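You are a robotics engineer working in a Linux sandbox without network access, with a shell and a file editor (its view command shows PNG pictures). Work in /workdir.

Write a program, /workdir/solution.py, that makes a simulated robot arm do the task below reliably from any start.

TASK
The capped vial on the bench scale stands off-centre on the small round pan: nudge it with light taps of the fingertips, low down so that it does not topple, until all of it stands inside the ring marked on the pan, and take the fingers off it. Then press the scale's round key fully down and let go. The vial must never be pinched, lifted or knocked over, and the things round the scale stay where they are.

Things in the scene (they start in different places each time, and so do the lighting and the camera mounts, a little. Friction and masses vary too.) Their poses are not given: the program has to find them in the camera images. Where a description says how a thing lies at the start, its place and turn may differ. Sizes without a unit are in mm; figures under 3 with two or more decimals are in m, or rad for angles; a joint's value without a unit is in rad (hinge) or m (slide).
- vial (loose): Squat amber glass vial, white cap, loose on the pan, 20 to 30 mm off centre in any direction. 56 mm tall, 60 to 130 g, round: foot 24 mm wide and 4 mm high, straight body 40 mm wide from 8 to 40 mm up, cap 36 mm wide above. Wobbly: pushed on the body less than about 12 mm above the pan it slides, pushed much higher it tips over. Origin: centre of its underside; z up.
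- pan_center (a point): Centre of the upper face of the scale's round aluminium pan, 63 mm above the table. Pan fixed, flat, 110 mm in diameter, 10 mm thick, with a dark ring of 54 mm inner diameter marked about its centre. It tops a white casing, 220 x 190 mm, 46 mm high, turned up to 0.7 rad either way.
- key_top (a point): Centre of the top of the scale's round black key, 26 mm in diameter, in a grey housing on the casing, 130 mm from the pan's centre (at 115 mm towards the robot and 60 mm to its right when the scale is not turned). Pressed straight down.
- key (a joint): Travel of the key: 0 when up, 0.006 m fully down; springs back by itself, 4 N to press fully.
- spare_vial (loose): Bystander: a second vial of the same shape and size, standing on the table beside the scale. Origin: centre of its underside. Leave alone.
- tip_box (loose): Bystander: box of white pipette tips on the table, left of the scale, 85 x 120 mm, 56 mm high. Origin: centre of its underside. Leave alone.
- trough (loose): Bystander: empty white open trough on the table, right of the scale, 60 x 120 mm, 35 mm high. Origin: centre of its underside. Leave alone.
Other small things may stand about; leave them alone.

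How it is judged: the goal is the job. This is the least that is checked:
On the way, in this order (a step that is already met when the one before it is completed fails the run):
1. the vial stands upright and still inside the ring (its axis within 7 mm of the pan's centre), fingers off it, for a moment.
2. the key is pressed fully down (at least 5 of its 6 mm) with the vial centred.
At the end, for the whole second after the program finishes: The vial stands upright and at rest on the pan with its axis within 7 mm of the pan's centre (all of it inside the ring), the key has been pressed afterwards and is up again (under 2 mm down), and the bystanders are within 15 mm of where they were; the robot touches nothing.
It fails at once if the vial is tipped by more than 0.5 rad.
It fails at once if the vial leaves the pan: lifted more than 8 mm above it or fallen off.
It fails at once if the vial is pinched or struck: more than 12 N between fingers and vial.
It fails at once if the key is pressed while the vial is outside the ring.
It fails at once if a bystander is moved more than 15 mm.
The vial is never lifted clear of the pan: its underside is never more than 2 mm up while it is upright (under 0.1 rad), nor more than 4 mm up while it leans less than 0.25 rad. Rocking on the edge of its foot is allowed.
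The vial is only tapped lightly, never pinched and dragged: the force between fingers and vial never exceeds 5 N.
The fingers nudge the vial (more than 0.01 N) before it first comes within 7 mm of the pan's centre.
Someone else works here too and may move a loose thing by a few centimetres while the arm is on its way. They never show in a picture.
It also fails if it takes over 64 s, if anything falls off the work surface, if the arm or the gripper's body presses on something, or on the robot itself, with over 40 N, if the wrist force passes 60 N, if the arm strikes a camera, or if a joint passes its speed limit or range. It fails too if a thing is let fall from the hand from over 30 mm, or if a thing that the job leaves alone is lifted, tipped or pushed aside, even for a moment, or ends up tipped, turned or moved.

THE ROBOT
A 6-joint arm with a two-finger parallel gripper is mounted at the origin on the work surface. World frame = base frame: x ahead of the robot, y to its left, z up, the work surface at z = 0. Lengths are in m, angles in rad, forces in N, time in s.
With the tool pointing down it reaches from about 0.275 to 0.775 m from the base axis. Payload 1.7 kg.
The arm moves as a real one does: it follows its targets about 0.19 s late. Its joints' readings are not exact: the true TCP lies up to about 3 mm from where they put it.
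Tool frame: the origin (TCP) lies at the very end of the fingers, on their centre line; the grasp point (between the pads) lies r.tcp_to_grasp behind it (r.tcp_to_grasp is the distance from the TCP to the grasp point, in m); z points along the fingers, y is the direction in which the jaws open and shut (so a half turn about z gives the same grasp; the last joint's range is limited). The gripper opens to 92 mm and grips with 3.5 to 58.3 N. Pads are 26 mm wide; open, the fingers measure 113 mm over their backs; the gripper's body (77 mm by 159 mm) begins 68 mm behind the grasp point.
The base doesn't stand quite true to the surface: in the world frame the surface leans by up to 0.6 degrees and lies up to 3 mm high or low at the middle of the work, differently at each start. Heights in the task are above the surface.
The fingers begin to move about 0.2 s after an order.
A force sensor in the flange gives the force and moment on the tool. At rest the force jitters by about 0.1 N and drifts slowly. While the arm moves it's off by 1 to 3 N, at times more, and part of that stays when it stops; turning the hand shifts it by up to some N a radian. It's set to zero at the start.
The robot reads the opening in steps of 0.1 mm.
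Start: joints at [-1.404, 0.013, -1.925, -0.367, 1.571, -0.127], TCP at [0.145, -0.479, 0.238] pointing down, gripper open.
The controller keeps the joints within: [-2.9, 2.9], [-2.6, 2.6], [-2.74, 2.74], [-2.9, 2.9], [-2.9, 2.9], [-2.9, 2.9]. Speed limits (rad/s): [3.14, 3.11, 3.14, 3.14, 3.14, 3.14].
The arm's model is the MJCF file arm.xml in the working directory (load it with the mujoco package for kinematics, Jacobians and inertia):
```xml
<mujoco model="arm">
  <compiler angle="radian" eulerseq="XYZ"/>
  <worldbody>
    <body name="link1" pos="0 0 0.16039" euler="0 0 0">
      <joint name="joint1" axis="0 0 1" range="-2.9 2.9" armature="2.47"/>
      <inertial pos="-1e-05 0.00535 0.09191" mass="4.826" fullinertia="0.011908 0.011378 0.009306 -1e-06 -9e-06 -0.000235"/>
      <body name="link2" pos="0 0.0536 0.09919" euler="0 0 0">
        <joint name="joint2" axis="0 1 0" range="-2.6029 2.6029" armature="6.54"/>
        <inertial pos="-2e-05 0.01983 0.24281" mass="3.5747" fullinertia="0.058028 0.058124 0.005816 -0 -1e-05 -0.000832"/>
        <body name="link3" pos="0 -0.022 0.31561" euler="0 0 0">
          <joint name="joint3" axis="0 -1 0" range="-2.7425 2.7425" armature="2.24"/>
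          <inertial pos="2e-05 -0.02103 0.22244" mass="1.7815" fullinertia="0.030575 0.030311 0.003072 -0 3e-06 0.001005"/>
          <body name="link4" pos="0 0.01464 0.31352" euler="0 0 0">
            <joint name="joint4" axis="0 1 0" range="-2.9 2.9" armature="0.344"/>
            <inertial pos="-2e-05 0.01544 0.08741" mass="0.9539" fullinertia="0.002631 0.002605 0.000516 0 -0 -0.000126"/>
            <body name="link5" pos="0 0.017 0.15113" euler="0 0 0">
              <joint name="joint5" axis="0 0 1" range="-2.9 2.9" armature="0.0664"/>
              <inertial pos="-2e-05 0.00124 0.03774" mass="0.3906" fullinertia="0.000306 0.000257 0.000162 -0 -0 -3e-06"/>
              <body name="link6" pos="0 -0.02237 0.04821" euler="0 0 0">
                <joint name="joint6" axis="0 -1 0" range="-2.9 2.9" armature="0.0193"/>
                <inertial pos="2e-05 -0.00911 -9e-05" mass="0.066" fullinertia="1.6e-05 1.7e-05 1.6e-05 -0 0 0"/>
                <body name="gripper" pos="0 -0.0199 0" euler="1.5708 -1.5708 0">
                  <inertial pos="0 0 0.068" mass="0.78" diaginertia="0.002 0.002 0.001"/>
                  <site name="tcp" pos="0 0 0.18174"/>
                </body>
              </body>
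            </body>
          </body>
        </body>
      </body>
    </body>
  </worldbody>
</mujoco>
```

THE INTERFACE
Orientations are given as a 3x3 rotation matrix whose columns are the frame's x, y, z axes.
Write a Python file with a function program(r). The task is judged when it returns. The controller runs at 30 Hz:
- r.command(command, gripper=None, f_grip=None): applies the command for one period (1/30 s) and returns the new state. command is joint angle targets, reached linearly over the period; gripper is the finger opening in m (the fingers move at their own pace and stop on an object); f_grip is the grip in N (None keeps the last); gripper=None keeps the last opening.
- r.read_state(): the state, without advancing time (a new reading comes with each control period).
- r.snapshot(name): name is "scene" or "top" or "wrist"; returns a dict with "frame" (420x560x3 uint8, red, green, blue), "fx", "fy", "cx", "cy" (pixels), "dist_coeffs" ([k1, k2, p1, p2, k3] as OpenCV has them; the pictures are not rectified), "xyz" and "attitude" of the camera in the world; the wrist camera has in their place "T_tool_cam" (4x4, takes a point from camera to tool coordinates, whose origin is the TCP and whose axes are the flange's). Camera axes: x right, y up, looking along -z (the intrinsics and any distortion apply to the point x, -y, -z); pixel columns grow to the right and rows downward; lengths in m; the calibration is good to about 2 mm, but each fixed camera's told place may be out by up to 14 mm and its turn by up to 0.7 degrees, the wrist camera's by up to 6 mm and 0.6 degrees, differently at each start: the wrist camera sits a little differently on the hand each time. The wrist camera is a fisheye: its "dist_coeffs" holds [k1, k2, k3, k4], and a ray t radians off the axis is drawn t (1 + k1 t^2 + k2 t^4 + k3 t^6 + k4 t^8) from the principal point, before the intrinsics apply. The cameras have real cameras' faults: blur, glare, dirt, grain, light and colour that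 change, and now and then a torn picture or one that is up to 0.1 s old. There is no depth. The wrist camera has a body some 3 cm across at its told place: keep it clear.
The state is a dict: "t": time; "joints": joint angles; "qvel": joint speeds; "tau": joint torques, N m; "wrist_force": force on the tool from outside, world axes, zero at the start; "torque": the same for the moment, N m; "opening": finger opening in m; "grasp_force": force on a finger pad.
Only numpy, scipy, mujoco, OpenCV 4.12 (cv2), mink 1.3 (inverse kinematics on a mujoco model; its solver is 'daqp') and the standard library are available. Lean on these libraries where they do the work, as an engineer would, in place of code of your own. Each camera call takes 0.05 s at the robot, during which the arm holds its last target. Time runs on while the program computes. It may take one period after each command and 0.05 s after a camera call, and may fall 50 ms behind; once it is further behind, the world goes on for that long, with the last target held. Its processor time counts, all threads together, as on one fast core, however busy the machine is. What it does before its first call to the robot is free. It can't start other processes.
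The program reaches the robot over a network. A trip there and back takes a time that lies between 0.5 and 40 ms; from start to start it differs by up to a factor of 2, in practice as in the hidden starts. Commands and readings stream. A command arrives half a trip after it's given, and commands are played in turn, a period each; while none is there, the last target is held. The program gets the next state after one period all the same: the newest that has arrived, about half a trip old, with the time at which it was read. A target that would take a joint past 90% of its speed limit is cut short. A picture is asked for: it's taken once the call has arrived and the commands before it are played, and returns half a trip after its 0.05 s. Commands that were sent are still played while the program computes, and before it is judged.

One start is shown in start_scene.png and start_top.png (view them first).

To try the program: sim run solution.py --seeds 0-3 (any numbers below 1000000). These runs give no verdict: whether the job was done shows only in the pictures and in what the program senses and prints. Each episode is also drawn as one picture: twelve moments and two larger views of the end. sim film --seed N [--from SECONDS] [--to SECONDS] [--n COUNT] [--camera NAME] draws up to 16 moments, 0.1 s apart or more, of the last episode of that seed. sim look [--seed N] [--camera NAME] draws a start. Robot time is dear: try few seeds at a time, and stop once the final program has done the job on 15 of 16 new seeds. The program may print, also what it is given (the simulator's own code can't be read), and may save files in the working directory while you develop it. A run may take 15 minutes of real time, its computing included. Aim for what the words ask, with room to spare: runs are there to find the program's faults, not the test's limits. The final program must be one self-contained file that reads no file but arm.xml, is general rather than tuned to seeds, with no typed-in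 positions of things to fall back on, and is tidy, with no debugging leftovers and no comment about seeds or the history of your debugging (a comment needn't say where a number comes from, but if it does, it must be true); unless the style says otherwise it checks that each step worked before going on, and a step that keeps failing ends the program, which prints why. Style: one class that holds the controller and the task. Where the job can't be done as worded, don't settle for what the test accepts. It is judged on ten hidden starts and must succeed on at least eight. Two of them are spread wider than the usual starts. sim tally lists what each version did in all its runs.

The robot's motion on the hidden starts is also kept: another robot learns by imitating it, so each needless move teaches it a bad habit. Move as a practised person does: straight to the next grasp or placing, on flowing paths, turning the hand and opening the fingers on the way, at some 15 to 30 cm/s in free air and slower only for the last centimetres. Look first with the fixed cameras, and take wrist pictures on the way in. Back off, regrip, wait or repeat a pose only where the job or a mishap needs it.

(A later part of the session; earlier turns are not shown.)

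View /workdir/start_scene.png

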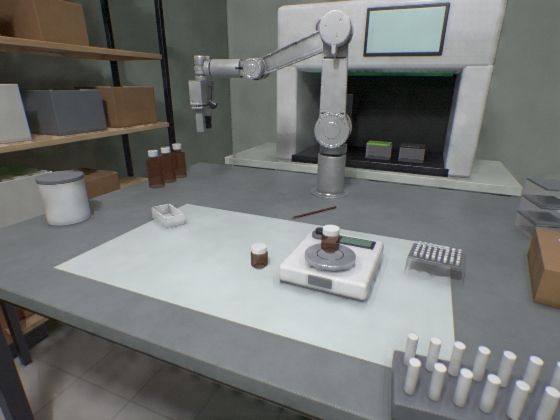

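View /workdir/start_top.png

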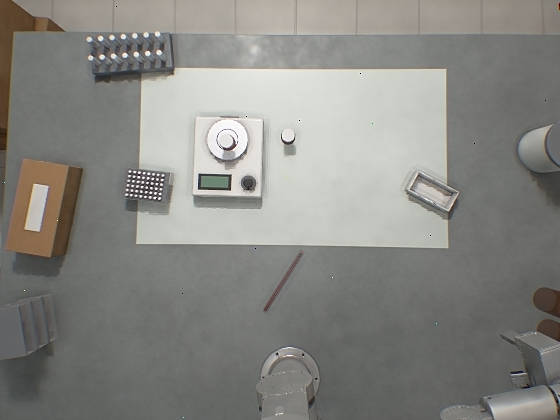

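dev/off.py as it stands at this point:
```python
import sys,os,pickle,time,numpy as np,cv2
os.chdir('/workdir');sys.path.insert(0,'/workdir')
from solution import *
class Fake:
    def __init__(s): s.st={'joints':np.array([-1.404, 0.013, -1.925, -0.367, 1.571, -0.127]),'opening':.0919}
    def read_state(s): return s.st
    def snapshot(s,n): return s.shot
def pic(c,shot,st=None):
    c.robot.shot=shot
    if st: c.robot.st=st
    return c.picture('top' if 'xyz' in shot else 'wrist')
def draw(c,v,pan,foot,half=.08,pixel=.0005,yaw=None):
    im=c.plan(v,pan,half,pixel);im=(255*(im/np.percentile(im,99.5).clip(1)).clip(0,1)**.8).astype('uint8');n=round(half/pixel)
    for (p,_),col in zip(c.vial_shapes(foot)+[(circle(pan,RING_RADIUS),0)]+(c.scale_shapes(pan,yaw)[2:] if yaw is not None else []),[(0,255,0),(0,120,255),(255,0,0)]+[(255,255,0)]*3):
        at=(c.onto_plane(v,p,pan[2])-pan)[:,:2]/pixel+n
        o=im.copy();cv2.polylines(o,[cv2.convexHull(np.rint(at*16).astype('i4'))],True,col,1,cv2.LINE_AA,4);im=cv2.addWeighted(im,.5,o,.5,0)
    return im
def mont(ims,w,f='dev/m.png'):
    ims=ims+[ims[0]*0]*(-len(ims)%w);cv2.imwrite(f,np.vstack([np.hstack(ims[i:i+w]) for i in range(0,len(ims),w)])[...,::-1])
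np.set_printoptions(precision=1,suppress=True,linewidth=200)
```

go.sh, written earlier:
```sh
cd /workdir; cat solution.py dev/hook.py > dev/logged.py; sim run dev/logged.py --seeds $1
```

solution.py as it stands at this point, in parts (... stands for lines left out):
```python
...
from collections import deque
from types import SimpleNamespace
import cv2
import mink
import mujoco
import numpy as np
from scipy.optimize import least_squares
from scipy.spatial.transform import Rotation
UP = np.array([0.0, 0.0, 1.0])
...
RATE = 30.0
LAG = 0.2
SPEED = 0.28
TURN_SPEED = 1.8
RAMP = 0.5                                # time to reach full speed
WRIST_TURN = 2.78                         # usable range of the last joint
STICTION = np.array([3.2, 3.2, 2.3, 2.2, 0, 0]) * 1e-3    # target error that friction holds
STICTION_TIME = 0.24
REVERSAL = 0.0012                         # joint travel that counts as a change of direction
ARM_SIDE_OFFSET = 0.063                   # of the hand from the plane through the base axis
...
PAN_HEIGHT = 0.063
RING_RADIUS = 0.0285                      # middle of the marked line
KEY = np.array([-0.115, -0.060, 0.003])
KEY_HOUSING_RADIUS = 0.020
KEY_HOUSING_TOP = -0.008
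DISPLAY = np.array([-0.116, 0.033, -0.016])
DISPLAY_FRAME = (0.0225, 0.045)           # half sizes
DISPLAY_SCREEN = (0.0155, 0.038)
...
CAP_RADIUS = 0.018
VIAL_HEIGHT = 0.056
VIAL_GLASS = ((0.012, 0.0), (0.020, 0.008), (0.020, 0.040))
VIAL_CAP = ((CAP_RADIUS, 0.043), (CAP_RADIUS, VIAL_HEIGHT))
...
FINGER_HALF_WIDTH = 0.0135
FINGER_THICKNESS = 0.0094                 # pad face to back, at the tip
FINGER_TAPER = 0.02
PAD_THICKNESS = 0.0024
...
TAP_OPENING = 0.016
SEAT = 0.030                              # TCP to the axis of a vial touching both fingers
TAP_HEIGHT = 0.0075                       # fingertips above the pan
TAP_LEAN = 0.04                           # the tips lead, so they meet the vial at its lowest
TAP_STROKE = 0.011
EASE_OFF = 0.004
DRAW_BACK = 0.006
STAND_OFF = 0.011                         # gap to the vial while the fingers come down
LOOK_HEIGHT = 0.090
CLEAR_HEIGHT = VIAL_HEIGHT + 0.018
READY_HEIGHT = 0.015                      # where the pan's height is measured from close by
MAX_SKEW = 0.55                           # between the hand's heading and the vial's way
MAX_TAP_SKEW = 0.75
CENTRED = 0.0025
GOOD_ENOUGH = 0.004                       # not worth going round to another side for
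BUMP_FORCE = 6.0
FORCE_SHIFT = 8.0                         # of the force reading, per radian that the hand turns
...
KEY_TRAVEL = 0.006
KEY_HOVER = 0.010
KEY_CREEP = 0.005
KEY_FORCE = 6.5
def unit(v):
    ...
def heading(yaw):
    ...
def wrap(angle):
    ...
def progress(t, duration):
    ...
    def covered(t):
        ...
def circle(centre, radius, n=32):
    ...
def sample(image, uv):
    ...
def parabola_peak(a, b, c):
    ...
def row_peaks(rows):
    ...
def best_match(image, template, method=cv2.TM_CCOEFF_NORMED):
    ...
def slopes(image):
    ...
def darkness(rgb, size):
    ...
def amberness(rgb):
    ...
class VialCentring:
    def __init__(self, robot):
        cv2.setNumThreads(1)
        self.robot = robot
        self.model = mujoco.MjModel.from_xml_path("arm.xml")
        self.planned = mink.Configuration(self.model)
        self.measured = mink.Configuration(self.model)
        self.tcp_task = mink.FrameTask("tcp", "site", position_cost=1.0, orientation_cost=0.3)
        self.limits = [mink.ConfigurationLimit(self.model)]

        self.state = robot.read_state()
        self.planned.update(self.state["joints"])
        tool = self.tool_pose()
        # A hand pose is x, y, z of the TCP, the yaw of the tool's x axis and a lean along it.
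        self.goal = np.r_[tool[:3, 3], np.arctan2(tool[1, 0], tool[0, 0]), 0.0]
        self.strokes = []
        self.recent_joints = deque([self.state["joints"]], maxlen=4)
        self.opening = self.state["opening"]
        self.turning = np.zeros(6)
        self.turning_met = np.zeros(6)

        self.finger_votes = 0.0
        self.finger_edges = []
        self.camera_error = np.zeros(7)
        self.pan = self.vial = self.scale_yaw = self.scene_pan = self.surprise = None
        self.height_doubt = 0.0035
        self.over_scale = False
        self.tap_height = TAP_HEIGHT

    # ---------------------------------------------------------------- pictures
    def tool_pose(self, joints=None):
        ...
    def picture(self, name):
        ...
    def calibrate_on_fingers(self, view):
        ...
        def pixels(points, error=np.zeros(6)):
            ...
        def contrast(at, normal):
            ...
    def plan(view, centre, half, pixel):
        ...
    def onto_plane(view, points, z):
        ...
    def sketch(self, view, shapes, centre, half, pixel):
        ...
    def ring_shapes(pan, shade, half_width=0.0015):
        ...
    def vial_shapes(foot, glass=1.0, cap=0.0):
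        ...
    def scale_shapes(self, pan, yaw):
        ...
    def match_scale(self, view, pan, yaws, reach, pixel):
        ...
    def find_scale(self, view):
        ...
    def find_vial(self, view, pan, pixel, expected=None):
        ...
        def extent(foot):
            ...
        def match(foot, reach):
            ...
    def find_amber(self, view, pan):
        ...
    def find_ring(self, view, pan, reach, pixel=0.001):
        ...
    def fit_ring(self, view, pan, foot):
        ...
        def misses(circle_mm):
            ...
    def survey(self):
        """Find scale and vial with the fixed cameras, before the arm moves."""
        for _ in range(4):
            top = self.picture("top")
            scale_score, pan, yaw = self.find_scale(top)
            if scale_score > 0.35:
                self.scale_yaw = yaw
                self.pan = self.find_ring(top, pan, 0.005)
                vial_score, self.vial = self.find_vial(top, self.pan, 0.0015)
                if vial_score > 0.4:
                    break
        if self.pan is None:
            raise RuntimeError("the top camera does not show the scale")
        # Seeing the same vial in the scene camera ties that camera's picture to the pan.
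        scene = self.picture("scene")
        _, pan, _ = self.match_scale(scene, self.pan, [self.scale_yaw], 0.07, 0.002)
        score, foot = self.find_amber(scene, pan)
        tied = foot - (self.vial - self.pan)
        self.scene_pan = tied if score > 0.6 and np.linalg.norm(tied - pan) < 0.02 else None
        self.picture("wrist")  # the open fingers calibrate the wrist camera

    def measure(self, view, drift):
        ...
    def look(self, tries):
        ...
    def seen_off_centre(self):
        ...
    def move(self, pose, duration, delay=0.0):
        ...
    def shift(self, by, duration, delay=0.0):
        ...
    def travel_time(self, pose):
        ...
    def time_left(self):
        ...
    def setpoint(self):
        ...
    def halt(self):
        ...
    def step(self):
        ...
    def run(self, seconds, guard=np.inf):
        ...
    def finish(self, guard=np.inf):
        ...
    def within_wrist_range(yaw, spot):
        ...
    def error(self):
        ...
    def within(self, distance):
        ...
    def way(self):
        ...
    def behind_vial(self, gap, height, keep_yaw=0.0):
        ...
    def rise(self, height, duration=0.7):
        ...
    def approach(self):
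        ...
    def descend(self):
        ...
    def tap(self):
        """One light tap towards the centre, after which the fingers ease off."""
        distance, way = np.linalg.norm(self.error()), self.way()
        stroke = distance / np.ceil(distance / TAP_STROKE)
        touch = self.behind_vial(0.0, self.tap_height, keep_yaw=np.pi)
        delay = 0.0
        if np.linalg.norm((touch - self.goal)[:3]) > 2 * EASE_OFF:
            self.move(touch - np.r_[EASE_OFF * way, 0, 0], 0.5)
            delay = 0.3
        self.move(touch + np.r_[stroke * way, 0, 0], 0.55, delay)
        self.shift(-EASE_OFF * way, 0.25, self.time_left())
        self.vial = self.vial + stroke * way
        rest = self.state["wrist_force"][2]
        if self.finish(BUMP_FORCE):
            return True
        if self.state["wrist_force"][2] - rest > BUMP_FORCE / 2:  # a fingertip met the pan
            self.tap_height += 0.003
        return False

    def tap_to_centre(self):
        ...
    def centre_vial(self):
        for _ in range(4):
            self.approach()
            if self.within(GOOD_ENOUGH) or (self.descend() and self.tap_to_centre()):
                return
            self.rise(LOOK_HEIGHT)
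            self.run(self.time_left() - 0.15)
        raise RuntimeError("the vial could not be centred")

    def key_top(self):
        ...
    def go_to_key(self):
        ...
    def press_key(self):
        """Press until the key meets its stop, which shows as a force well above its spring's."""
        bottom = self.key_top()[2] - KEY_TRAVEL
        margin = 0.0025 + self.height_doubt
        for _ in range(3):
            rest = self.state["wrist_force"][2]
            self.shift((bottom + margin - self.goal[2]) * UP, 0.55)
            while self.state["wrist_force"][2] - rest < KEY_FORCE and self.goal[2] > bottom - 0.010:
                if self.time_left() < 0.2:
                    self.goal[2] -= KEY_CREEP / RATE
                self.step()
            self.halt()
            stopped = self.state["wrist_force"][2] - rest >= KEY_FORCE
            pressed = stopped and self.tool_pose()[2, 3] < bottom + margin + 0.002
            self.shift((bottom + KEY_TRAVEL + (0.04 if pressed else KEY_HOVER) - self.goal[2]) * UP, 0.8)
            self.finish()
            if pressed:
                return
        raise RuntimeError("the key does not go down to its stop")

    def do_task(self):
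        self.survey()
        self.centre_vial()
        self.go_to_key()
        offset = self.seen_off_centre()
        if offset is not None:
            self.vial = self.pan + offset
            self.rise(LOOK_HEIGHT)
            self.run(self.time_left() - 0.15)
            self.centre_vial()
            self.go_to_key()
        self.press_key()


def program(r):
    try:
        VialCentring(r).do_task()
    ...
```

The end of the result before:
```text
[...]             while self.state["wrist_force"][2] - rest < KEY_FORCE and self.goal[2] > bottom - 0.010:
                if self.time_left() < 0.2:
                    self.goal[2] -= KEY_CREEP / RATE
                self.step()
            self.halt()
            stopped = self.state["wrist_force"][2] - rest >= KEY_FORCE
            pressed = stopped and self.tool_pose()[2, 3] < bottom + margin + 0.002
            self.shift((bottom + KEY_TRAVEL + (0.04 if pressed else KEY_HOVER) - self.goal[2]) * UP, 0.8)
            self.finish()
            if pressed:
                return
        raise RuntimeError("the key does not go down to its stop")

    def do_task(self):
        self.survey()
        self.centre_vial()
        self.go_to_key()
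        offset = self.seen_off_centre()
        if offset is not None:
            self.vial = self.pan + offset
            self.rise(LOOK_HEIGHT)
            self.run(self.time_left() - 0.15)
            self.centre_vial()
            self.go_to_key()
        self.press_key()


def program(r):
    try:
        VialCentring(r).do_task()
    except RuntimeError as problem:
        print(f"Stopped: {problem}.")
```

```bash
cd /workdir; python - <<'E'
s=open('solution.py').read()
def rep(a,b):
    global s
    assert a in s,a
    s=s.replace(a,b)
def between(a,b,new):
    global s
    i=s.index(a);j=s.index(b,i);s=s[:i]+new+s[j:]
between('''        for _ in range(4):
            top =''','        # Seeing the same','''        last_pan, last_yaw = np.zeros(3), 0.0
        for _ in range(10):  # until two pictures agree, as one may be torn
            top = self.picture("top")
            score, pan, yaw = self.find_scale(top)
            if score > 0.35 and np.linalg.norm(pan - last_pan) < 0.004 and abs(yaw - last_yaw) < 0.04:
                break
            last_pan, last_yaw = pan, yaw
        else:
            raise RuntimeError("the top camera does not show the scale")
        self.scale_yaw = (yaw + last_yaw) / 2
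        self.pan = self.find_ring(top, pan, 0.005)
        _, self.vial = self.find_vial(top, self.pan, 0.0015)

''')
rep("self.tool_pose()[2, 3] < bottom + margin + 0.002","abs(self.tool_pose()[2, 3] - bottom) < margin + 0.002")
rep("        self.press_key()\n\n\n",'''        self.press_key()
        print(f"Done: the vial is {1e3 * np.linalg.norm(self.error()):.1f} mm from the centre "
              f"after {self.taps} tap(s), and the key has been pressed.")


''')
rep("        self.vial = self.vial + stroke * way\n","        self.vial = self.vial + stroke * way\n        self.taps += 1\n")
rep("        self.tap_height = TAP_HEIGHT\n","        self.tap_height = TAP_HEIGHT\n        self.taps = 0\n")
open('solution.py','w').write(s)
E
sh dev/go.sh 1,5,12 | cut -c1-150
```

```text
seed 1: ran (15.37 s, 0.05 s of it while the program computed)
  peaks (forces smoothed over 0.04 s; joint_speed as a share of its limit): {'wrist_N': 20.11, 'joint_speed': 0.3}
  printed:
    survey [534.  25.  63.] [ 5.2 16.   0. ] 0.63 True
    3.77 n3 pan [546.9   9.8  63. ] off [ 4.2 16.4] tool [51.2 16.7 90.5] yaw -1.89 [-0.1  2.2 -0.1] 146 
    5.14 n2 pan [546.5   9.3  61.9] off [ 5.  17.1] tool [40.8  0.6 17. ] yaw -1.89 [-0.1  2.4  0. ] 154 
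       tap True z 6.7..8.5 F 2.2
    6.51 n1 pan [546.3   9.7  61.9] off [2.5 8.6] tool [33.7 -0.4  7.8] yaw -1.89 [-0.1  2.4  0. ] 154 
       tap True z 6.5..8.4 F 1.5
    8.85 n10 pan [546.3   9.7  61.9] off [0. 0.] tool [34.3  0.3  7.2] yaw -1.89 [-0.1  2.4  0. ] 154 FAILED
    10.15 n1 pan [546.2   8.8  61.9] off [0.4 1.9] tool [39.8  0.2 89. ] yaw -1.89 [-0.1  2.4  0. ] 154 
    scene check 0.89 [1.1 0.9 0. ]
    key stop -0.3 peak 16.8 t 0.9 5.5:0.8 2.0:2.6 0.3:3.3 -0.2:12.1
    Done: the vial is 2.0 mm from the centre after 2 tap(s), and the key has been pressed.
    saved 22
seed 5: ran (13.72 s, 0.23 s of it while the program computed)
  peaks (forces smoothed over 0.04 s; joint_speed as a share of its limit): {'wrist_N': 19.41, 'joint_speed': 0.23}
  printed:
    survey [664. -59.  63.] [-20.4  -6.6   0. ] -0.31 True
    3.34 n2 pan [667.7 -57.4  63. ] off [-20.9  -7.3] tool [45.7  0.1 91.5] yaw 0.31 [-5.5 -2.7 -3.6] 112 
    4.64 n1 pan [668.5 -57.5  63. ] off [-20.9  -7.3] tool [41.3  0.2 16.1] yaw 0.31 [-5.4 -2.8 -3.8] 143 
       tap True z 6.6..7.7 F 1.5
    6.19 n2 pan [668.1 -57.5  59.6] off [-13.9  -4.9] tool [33.8  0.6 11.1] yaw 0.31 [-5.4 -2.8 -3.9] 155 
       tap True z 6.5..10.5 F 1.4
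    7.26 n1 pan [668.2 -57.7  59.6] off [-7.  -2.4] tool [33.9 -0.4  7.6] yaw 0.31 [-5.4 -2.8 -3.9] 155 
       tap True z 6.4..8.4 F 1.4
    8.32 n1 pan [668.4 -58.1  62.5] off [ 0. -0.] tool [34.1 -0.7  4.6] yaw 0.31 [-5.4 -2.8 -3.9] 155 
    scene check 0.89 [-2.2 -1.4  0. ]
    key stop -2.9 peak 14.5 t 1.7 6.2:-0.1 2.9:0.4 1.4:1.1 0.9:1.6 0.6:2.3 0.1:2.5 -0.5:2.8 -1.0:3.2 -1.5:3.0 -2.0:3.0 -2.5:3.2 -2.8:10.6
    Done: the vial is 0.0 mm from the centre after 3 tap(s), and the key has been pressed.
    saved 21
seed 12: ran (12.27 s, 0.05 s of it while the program computed)
  peaks (forces smoothed over 0.04 s; joint_speed as a share of its limit): {'wrist_N': 21.24, 'joint_speed': 0.24}
  printed:
    survey [669.  77.  63.] [-15.7   1.9   0. ] -0.47 True
    3.67 n1 pan [671.1  70.   63. ] off [-16.5   1.2] tool [44.4 -6.4 99.8] yaw -0.12 [-3.3 -0.5  3.7] 62 
    4.92 n1 pan [671.   68.6  64.3] off [-16.8   1.4] tool [40.4 -0.9 14.7] yaw -0.12 [-3.6 -1.   4.3] 83 
       tap True z 6.5..7.7 F 1.4
    6.29 n1 pan [670.9  68.4  64.3] off [-8.   0.6] tool [34.3  0.2  7.6] yaw -0.12 [-3.6 -1.2  4.6] 86 
       tap True z 6.4..8.4 F 1.6
    7.37 n1 pan [670.8  68.2  64.3] off [-0.1  0.2] tool [33.9  0.2  7.6] yaw -0.12 [-3.6 -1.2  4.6] 86 
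    scene check 0.88 [0.9 1.4 0. ]
    key stop -2.0 peak 16.4 t 1.3 5.6:-0.2 2.0:1.6 0.2:2.8 -0.4:3.2 -0.9:3.5 -1.4:3.6 -1.8:9.5 -1.9:15.2
    Done: the vial is 0.2 mm from the centre after 2 tap(s), and the key has been pressed.
    saved 20
seed 1 drawn, picture: /workdir/pics/film_35_1.png
seed 5 drawn, picture: /workdir/pics/film_35_5.png
seed 12 drawn, picture: /workdir/pics/film_35_12.png
3 run
```

```bash
cd /workdir; sed -i 's/Done: the vial is {/Done: the vial is about {/' solution.py; sim run solution.py --seeds 100-103; sim run solution.py --seeds 104-107
```

```text
seed 100: ran (12.07 s)
  peaks (forces smoothed over 0.04 s; joint_speed as a share of its limit): {'wrist_N': 22.7, 'joint_speed': 0.24}
  printed:
    Done: the vial is about 0.5 mm from the centre after 2 tap(s), and the key has been pressed.
seed 101: stopped at 13.10 s: the force at the wrist passed 60 N (13.1 s)
  peaks (forces smoothed over 0.04 s; joint_speed as a share of its limit): {'wrist_N': 63.0, 'joint_speed': 0.35}
seed 102: ran (14.14 s, 0.05 s of it while the program computed)
  peaks (forces smoothed over 0.04 s; joint_speed as a share of its limit): {'wrist_N': 22.87, 'joint_speed': 0.39}
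  printed:
    Done: the vial is about 1.0 mm from the centre after 3 tap(s), and the key has been pressed.
seed 103: ran (12.27 s, 0.11 s of it while the program computed)
  peaks (forces smoothed over 0.04 s; joint_speed as a share of its limit): {'wrist_N': 21.58, 'joint_speed': 0.53}
  printed:
    Done: the vial is about 0.7 mm from the centre after 2 tap(s), and the key has been pressed.
seed 100 drawn, picture: /workdir/pics/film_39_100.png
seed 101 drawn, picture: /workdir/pics/film_39_101.png
seed 102 drawn, picture: /workdir/pics/film_39_102.png
seed 103 drawn, picture: /workdir/pics/film_39_103.png
4 run
seed 104: ran (11.42 s, 0.06 s of it while the program computed)
  peaks (forces smoothed over 0.04 s; joint_speed as a share of its limit): {'wrist_N': 21.82, 'joint_speed': 0.29}
  printed:
    Done: the vial is about 0.5 mm from the centre after 1 tap(s), and the key has been pressed.
seed 105: ran (11.99 s)
  peaks (forces smoothed over 0.04 s; joint_speed as a share of its limit): {'wrist_N': 24.07, 'joint_speed': 0.3}
  printed:
    Done: the vial is about 0.2 mm from the centre after 1 tap(s), and the key has been pressed.
seed 106: ran (12.22 s, 0.06 s of it while the program computed)
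  peaks (forces smoothed over 0.04 s; joint_speed as a share of its limit): {'wrist_N': 19.4, 'joint_speed': 0.21}
  printed:
    Done: the vial is about 0.3 mm from the centre after 2 tap(s), and the key has been pressed.
seed 107: stopped at 5.37 s: the force at the wrist passed 60 N (5.37 s, 0.06 s of it while the program computed)
  peaks (forces smoothed over 0.04 s; joint_speed as a share of its limit): {'wrist_N': 61.48, 'joint_speed': 0.23}
seed 104 drawn, picture: /workdir/pics/film_43_104.png
seed 105 drawn, picture: /workdir/pics/film_43_105.png
seed 106 drawn, picture: /workdir/pics/film_43_106.png
seed 107 drawn, picture: /workdir/pics/film_43_107.png
4 run
```

```bash
cd /workdir; sim film --seed 107 --from 3.6 --to 5.4 --n 8 --camera wrist;  sim film --seed 101 --from 4 --to 13.1 --n 16 --camera wrist; sh dev/go.sh 101,107 | cut -c1-160; ls dev/r2*.pkl
```

View /workdir/pics/film_39_101.png

View /workdir/pics/film_43_107.png

```text
picture: /workdir/pics/part_1_107.png
picture: /workdir/pics/part_2_101.png
seed 101: stopped at 12.15 s: the force at the wrist passed 60 N (12.15 s, 0.05 s of it while the program computed)
  peaks (forces smoothed over 0.04 s; joint_speed as a share of its limit): {'wrist_N': 63.41, 'joint_speed': 0.35}
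  printed:
    survey [618.  82.  63.] [ 7.8 -3.8  0. ] 0.13 True
    3.75 n1 pan [614.2  85.   63. ] off [ 7.7 -3.9] tool [46.2 -1.5 99.4] yaw 2.68 [ 6.5 -5.5 -1. ] 101 
    4.99 n1 pan [618.7  86.   53. ] off [ 9.8 -5. ] tool [35.3 -2.7 26.2] yaw 2.68 [ 0.8 -1.3 10.4] 145 
       tap False z 11.2..26.2 F 25.1
    6.83 n1 pan [618.1  85.9  53. ] off [ 8.2 -4.5] tool [37.   0.7 88.9] yaw 2.67 [ 0.7 -1.   9.5] 193 
    8.08 n1 pan [618.6  85.7  53.9] off [ 7.9 -4.3] tool [41.1 -0.3 15.1] yaw 2.67 [ 0.7 -1.   9.5] 193 
       tap True z 10.6..11.6 F 1.6
    9.47 n1 pan [618.4  85.7  53.9] off [-0.3 -0. ] tool [34.3  0.4 10.5] yaw 2.67 [ 0.7 -1.   9.5] 193 
    scene check 0.91 [0.7 0.2 0. ]
    saved 24
seed 107: ran (12.62 s)
  peaks (forces smoothed over 0.04 s; joint_speed as a share of its limit): {'wrist_N': 24.08, 'joint_speed': 0.23}
  printed:
    survey [553.   1.  63.] [-7.9 17.8  0. ] 0.35 True
    3.37 n1 pan [559.3  14.7  63. ] off [-8.4 17.5] tool [ 31.1  11.5 100.4] yaw -1.15 [-1.1 -2.8 -3.4] 91 
    4.61 n1 pan [559.1  14.1  63.7] off [-8.6 17.7] tool [41.1 -0.9 15.4] yaw -1.15 [-1.1 -2.6 -3.6] 137 
       tap True z 6.7..8.0 F 1.4
    5.98 n1 pan [558.9  14.6  63.7] off [-3.5  8.2] tool [34.3  1.1  7.1] yaw -1.15 [-1.3 -3.1 -3.2] 154 
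       tap True z 6.7..8.7 F 1.4
    7.06 n1 pan [558.8  14.6  63.7] off [0.5 0.2] tool [34.1  0.8  7. ] yaw -1.15 [-1.3 -3.1 -3.2] 154 
    scene check 0.9 [-0.9  0.4  0. ]
    key stop -2.4 peak 19.7 t 1.4 5.9:0.4 2.0:2.0 0.1:2.9 -0.5:3.1 -0.9:3.7 -1.5:4.0 -2.0:4.2 -2.3:14.0 -2.4:19.3
    Done: the vial is about 0.5 mm from the centre after 2 tap(s), and the key has been pressed.
    saved 23
seed 101 drawn, picture: /workdir/pics/film_45_101.png
seed 107 drawn, picture: /workdir/pics/film_45_107.png
2 run
dev/r2.pkl
dev/r20.pkl
dev/r21.pkl
dev/r22.pkl
dev/r23.pkl
dev/r24.pkl
```

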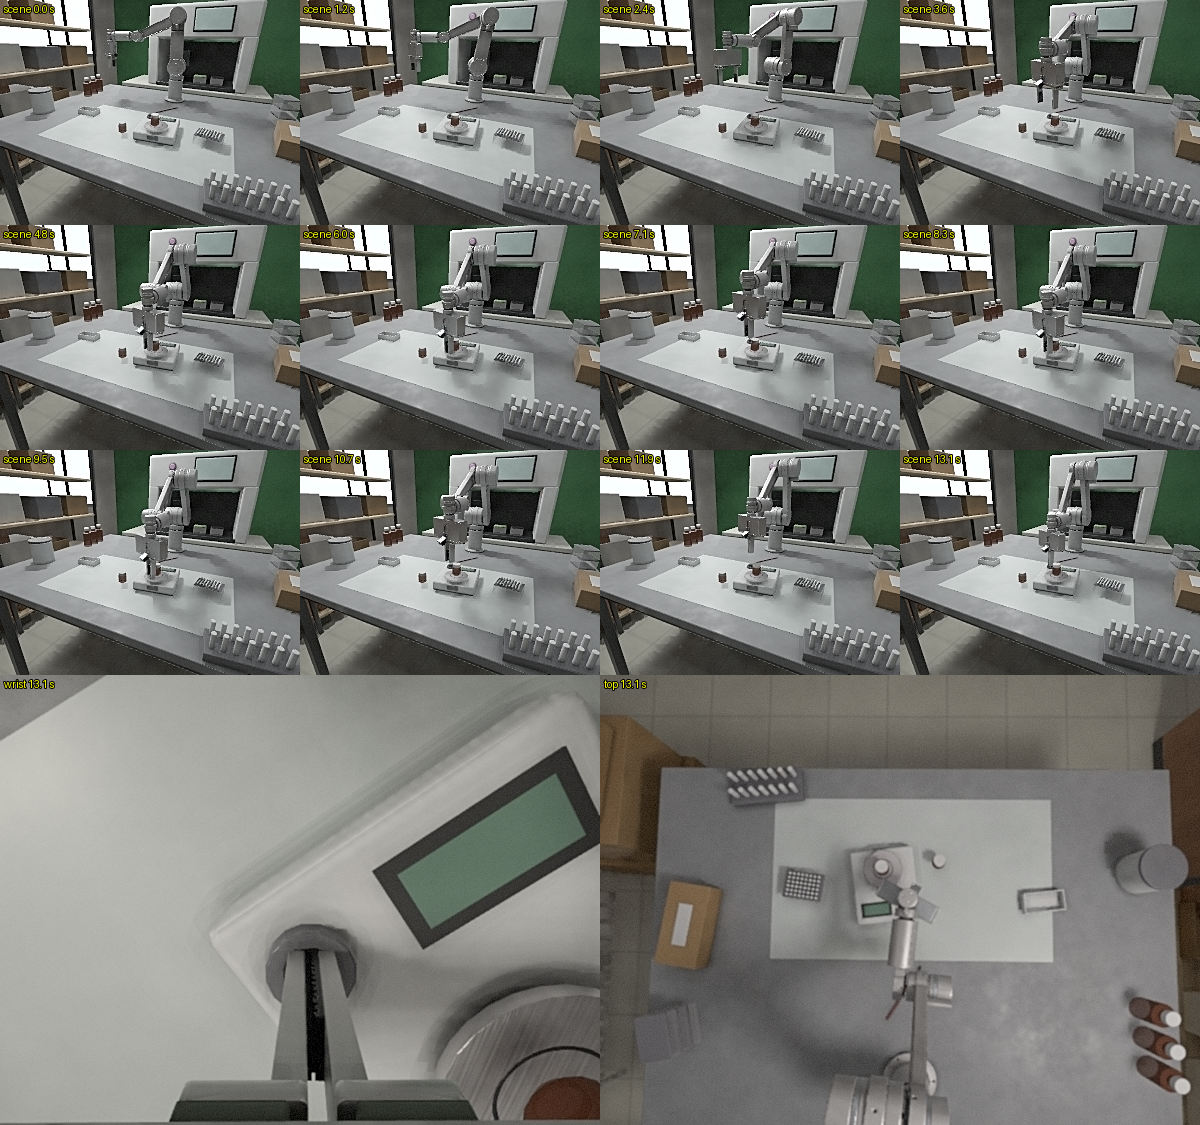

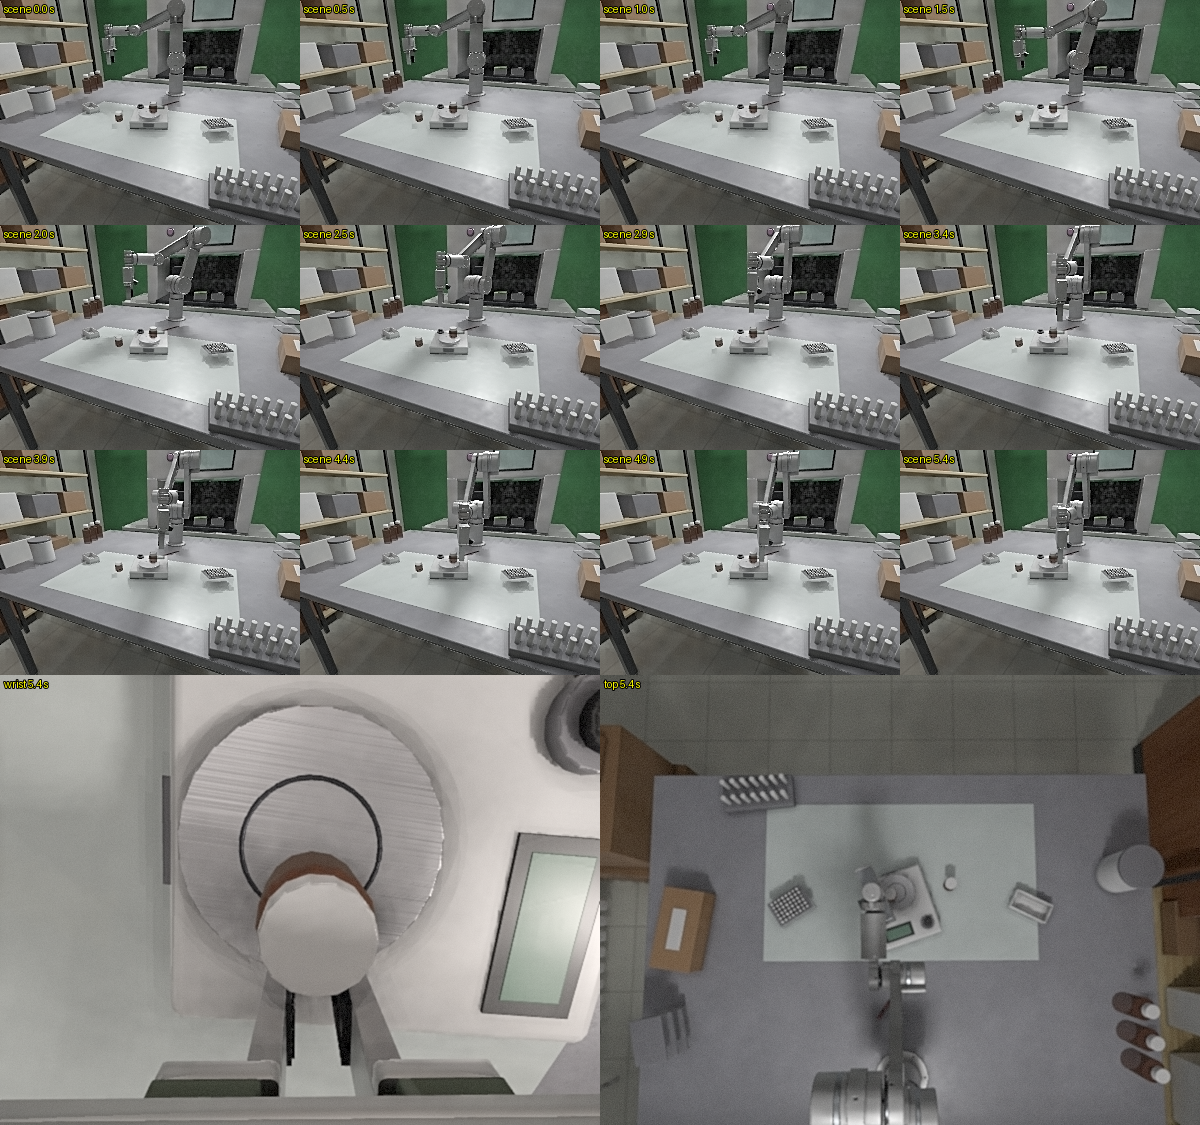

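```bash
cd /workdir/dev; cat > t10.py <<'E'
from off import *
rows=[]
for k in sys.argv[1:]:
    R=pickle.load(open(f'dev/r{k}.pkl','rb'));P=[p for p in R['pics'] if p['name']=='wrist'][:3];c=VialCentring(Fake())
    for p in P:
        d=VialCentring(Fake());d.opening=c.opening=p['state']['opening'];pic(d,p['shot'],p['state']);pic(c,p['shot'],p['state'])
        print(k,p['state']['opening'],len(d.finger_edges),d.camera_error*1e3,'| joint',c.camera_error*1e3)
        f=p['shot']['frame'][230:420,90:490];rows.append(cv2.resize((255*(f/f.max())**.7).astype('u1'),None,fx=1.5,fy=1.5,interpolation=cv2.INTER_CUBIC))
mont(rows,3)
E
python t10.py 24 23 9 20 16
```

View /workdir/dev/m.png

```text
24 0.09190999999999999 52 [  6.7  -5.6  -0.9  -0.4   0.1   3.8 -71.3] | joint [  6.7  -5.6  -0.9  -0.4   0.1   3.8 -71.3]
24 0.09190999999999999 51 [  6.5  -5.6   0.    1.2   1.3   2.1 -45.3] | joint [   6.5   -5.5   -1.    -1.3    1.1    5.7 -119.1]
24 0.015989999999999997 44 [  1.2  -1.1   8.4   2.    2.7   1.8 211.6] | joint [  0.8  -1.3  10.4  -0.9   6.3   4.2 224.5]
23 0.09190999999999999 40 [ -1.1  -2.5  -3.4  -2.7   2.7   5.1 -95.5] | joint [ -1.1  -2.5  -3.4  -2.7   2.7   5.1 -95.5]
23 0.09190999999999999 48 [  -1.    -3.6   -2.    -2.     1.6   -2.7 -113.5] | joint [  -1.1   -2.8   -3.4   -4.2    2.9    4.4 -106.4]
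23 0.015989999999999997 39 [ -1.6  -2.7   5.2  -2.4   1.5   0.3 182.7] | joint [ -1.1  -2.6  -3.6  -3.7   4.2   5.2 110.1]
9 0.09190999999999999 27 [ 4.7 -3.9 -0.1 -0.9  0.1  2.5  4.3] | joint [ 4.7 -3.9 -0.1 -0.9  0.1  2.5  4.3]
9 0.09190999999999999 50 [   0.6    0.5    0.4    2.3    2.2   -8.  -139.8] | joint [   0.6    0.5    0.4    2.3    2.2   -8.  -139.7]
9 0.015989999999999997 56 [  0.6   0.8   1.1   1.7   1.9  -5.  261.9] | joint [  0.7   0.8   0.    3.7   4.1  -7.1 417. ]
20 0.09190999999999999 37 [  1.1   2.   -5.1   2.6   0.5  -6.2 -49.9] | joint [  1.1   2.   -5.1   2.6   0.5  -6.2 -49.9]
20 0.09190999999999999 25 [-3.6 -0.4  4.9 -0.7  1.3 -0.8  6.9] | joint [-3.3 -0.5  3.7  0.7  1.6 -2.  -8.3]
20 0.015989999999999997 22 [  1.1  -2.4   0.8  -2.3   1.4   0.2 -49.3] | joint [-3.6 -1.   4.3 -2.8  2.  -3.4 30.5]
16 0.09190999999999999 60 [   3.7   -2.7   -3.2    3.4    3.5   -3.2 -228. ] | joint [   3.7   -2.7   -3.2    3.4    3.5   -3.2 -228. ]
16 0.09190999999999999 45 [   4.    -2.7   -3.2    2.3    1.6   -0.7 -166.9] | joint [   3.5   -2.8   -3.1    3.     3.7   -3.6 -304.9]
16 0.015989999999999997 33 [  3.3  -2.8   0.7   0.1   1.6   0.1 -12.6] | joint [  3.7  -2.8  -3.4   2.7   4.8  -3.3 210.3]
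```

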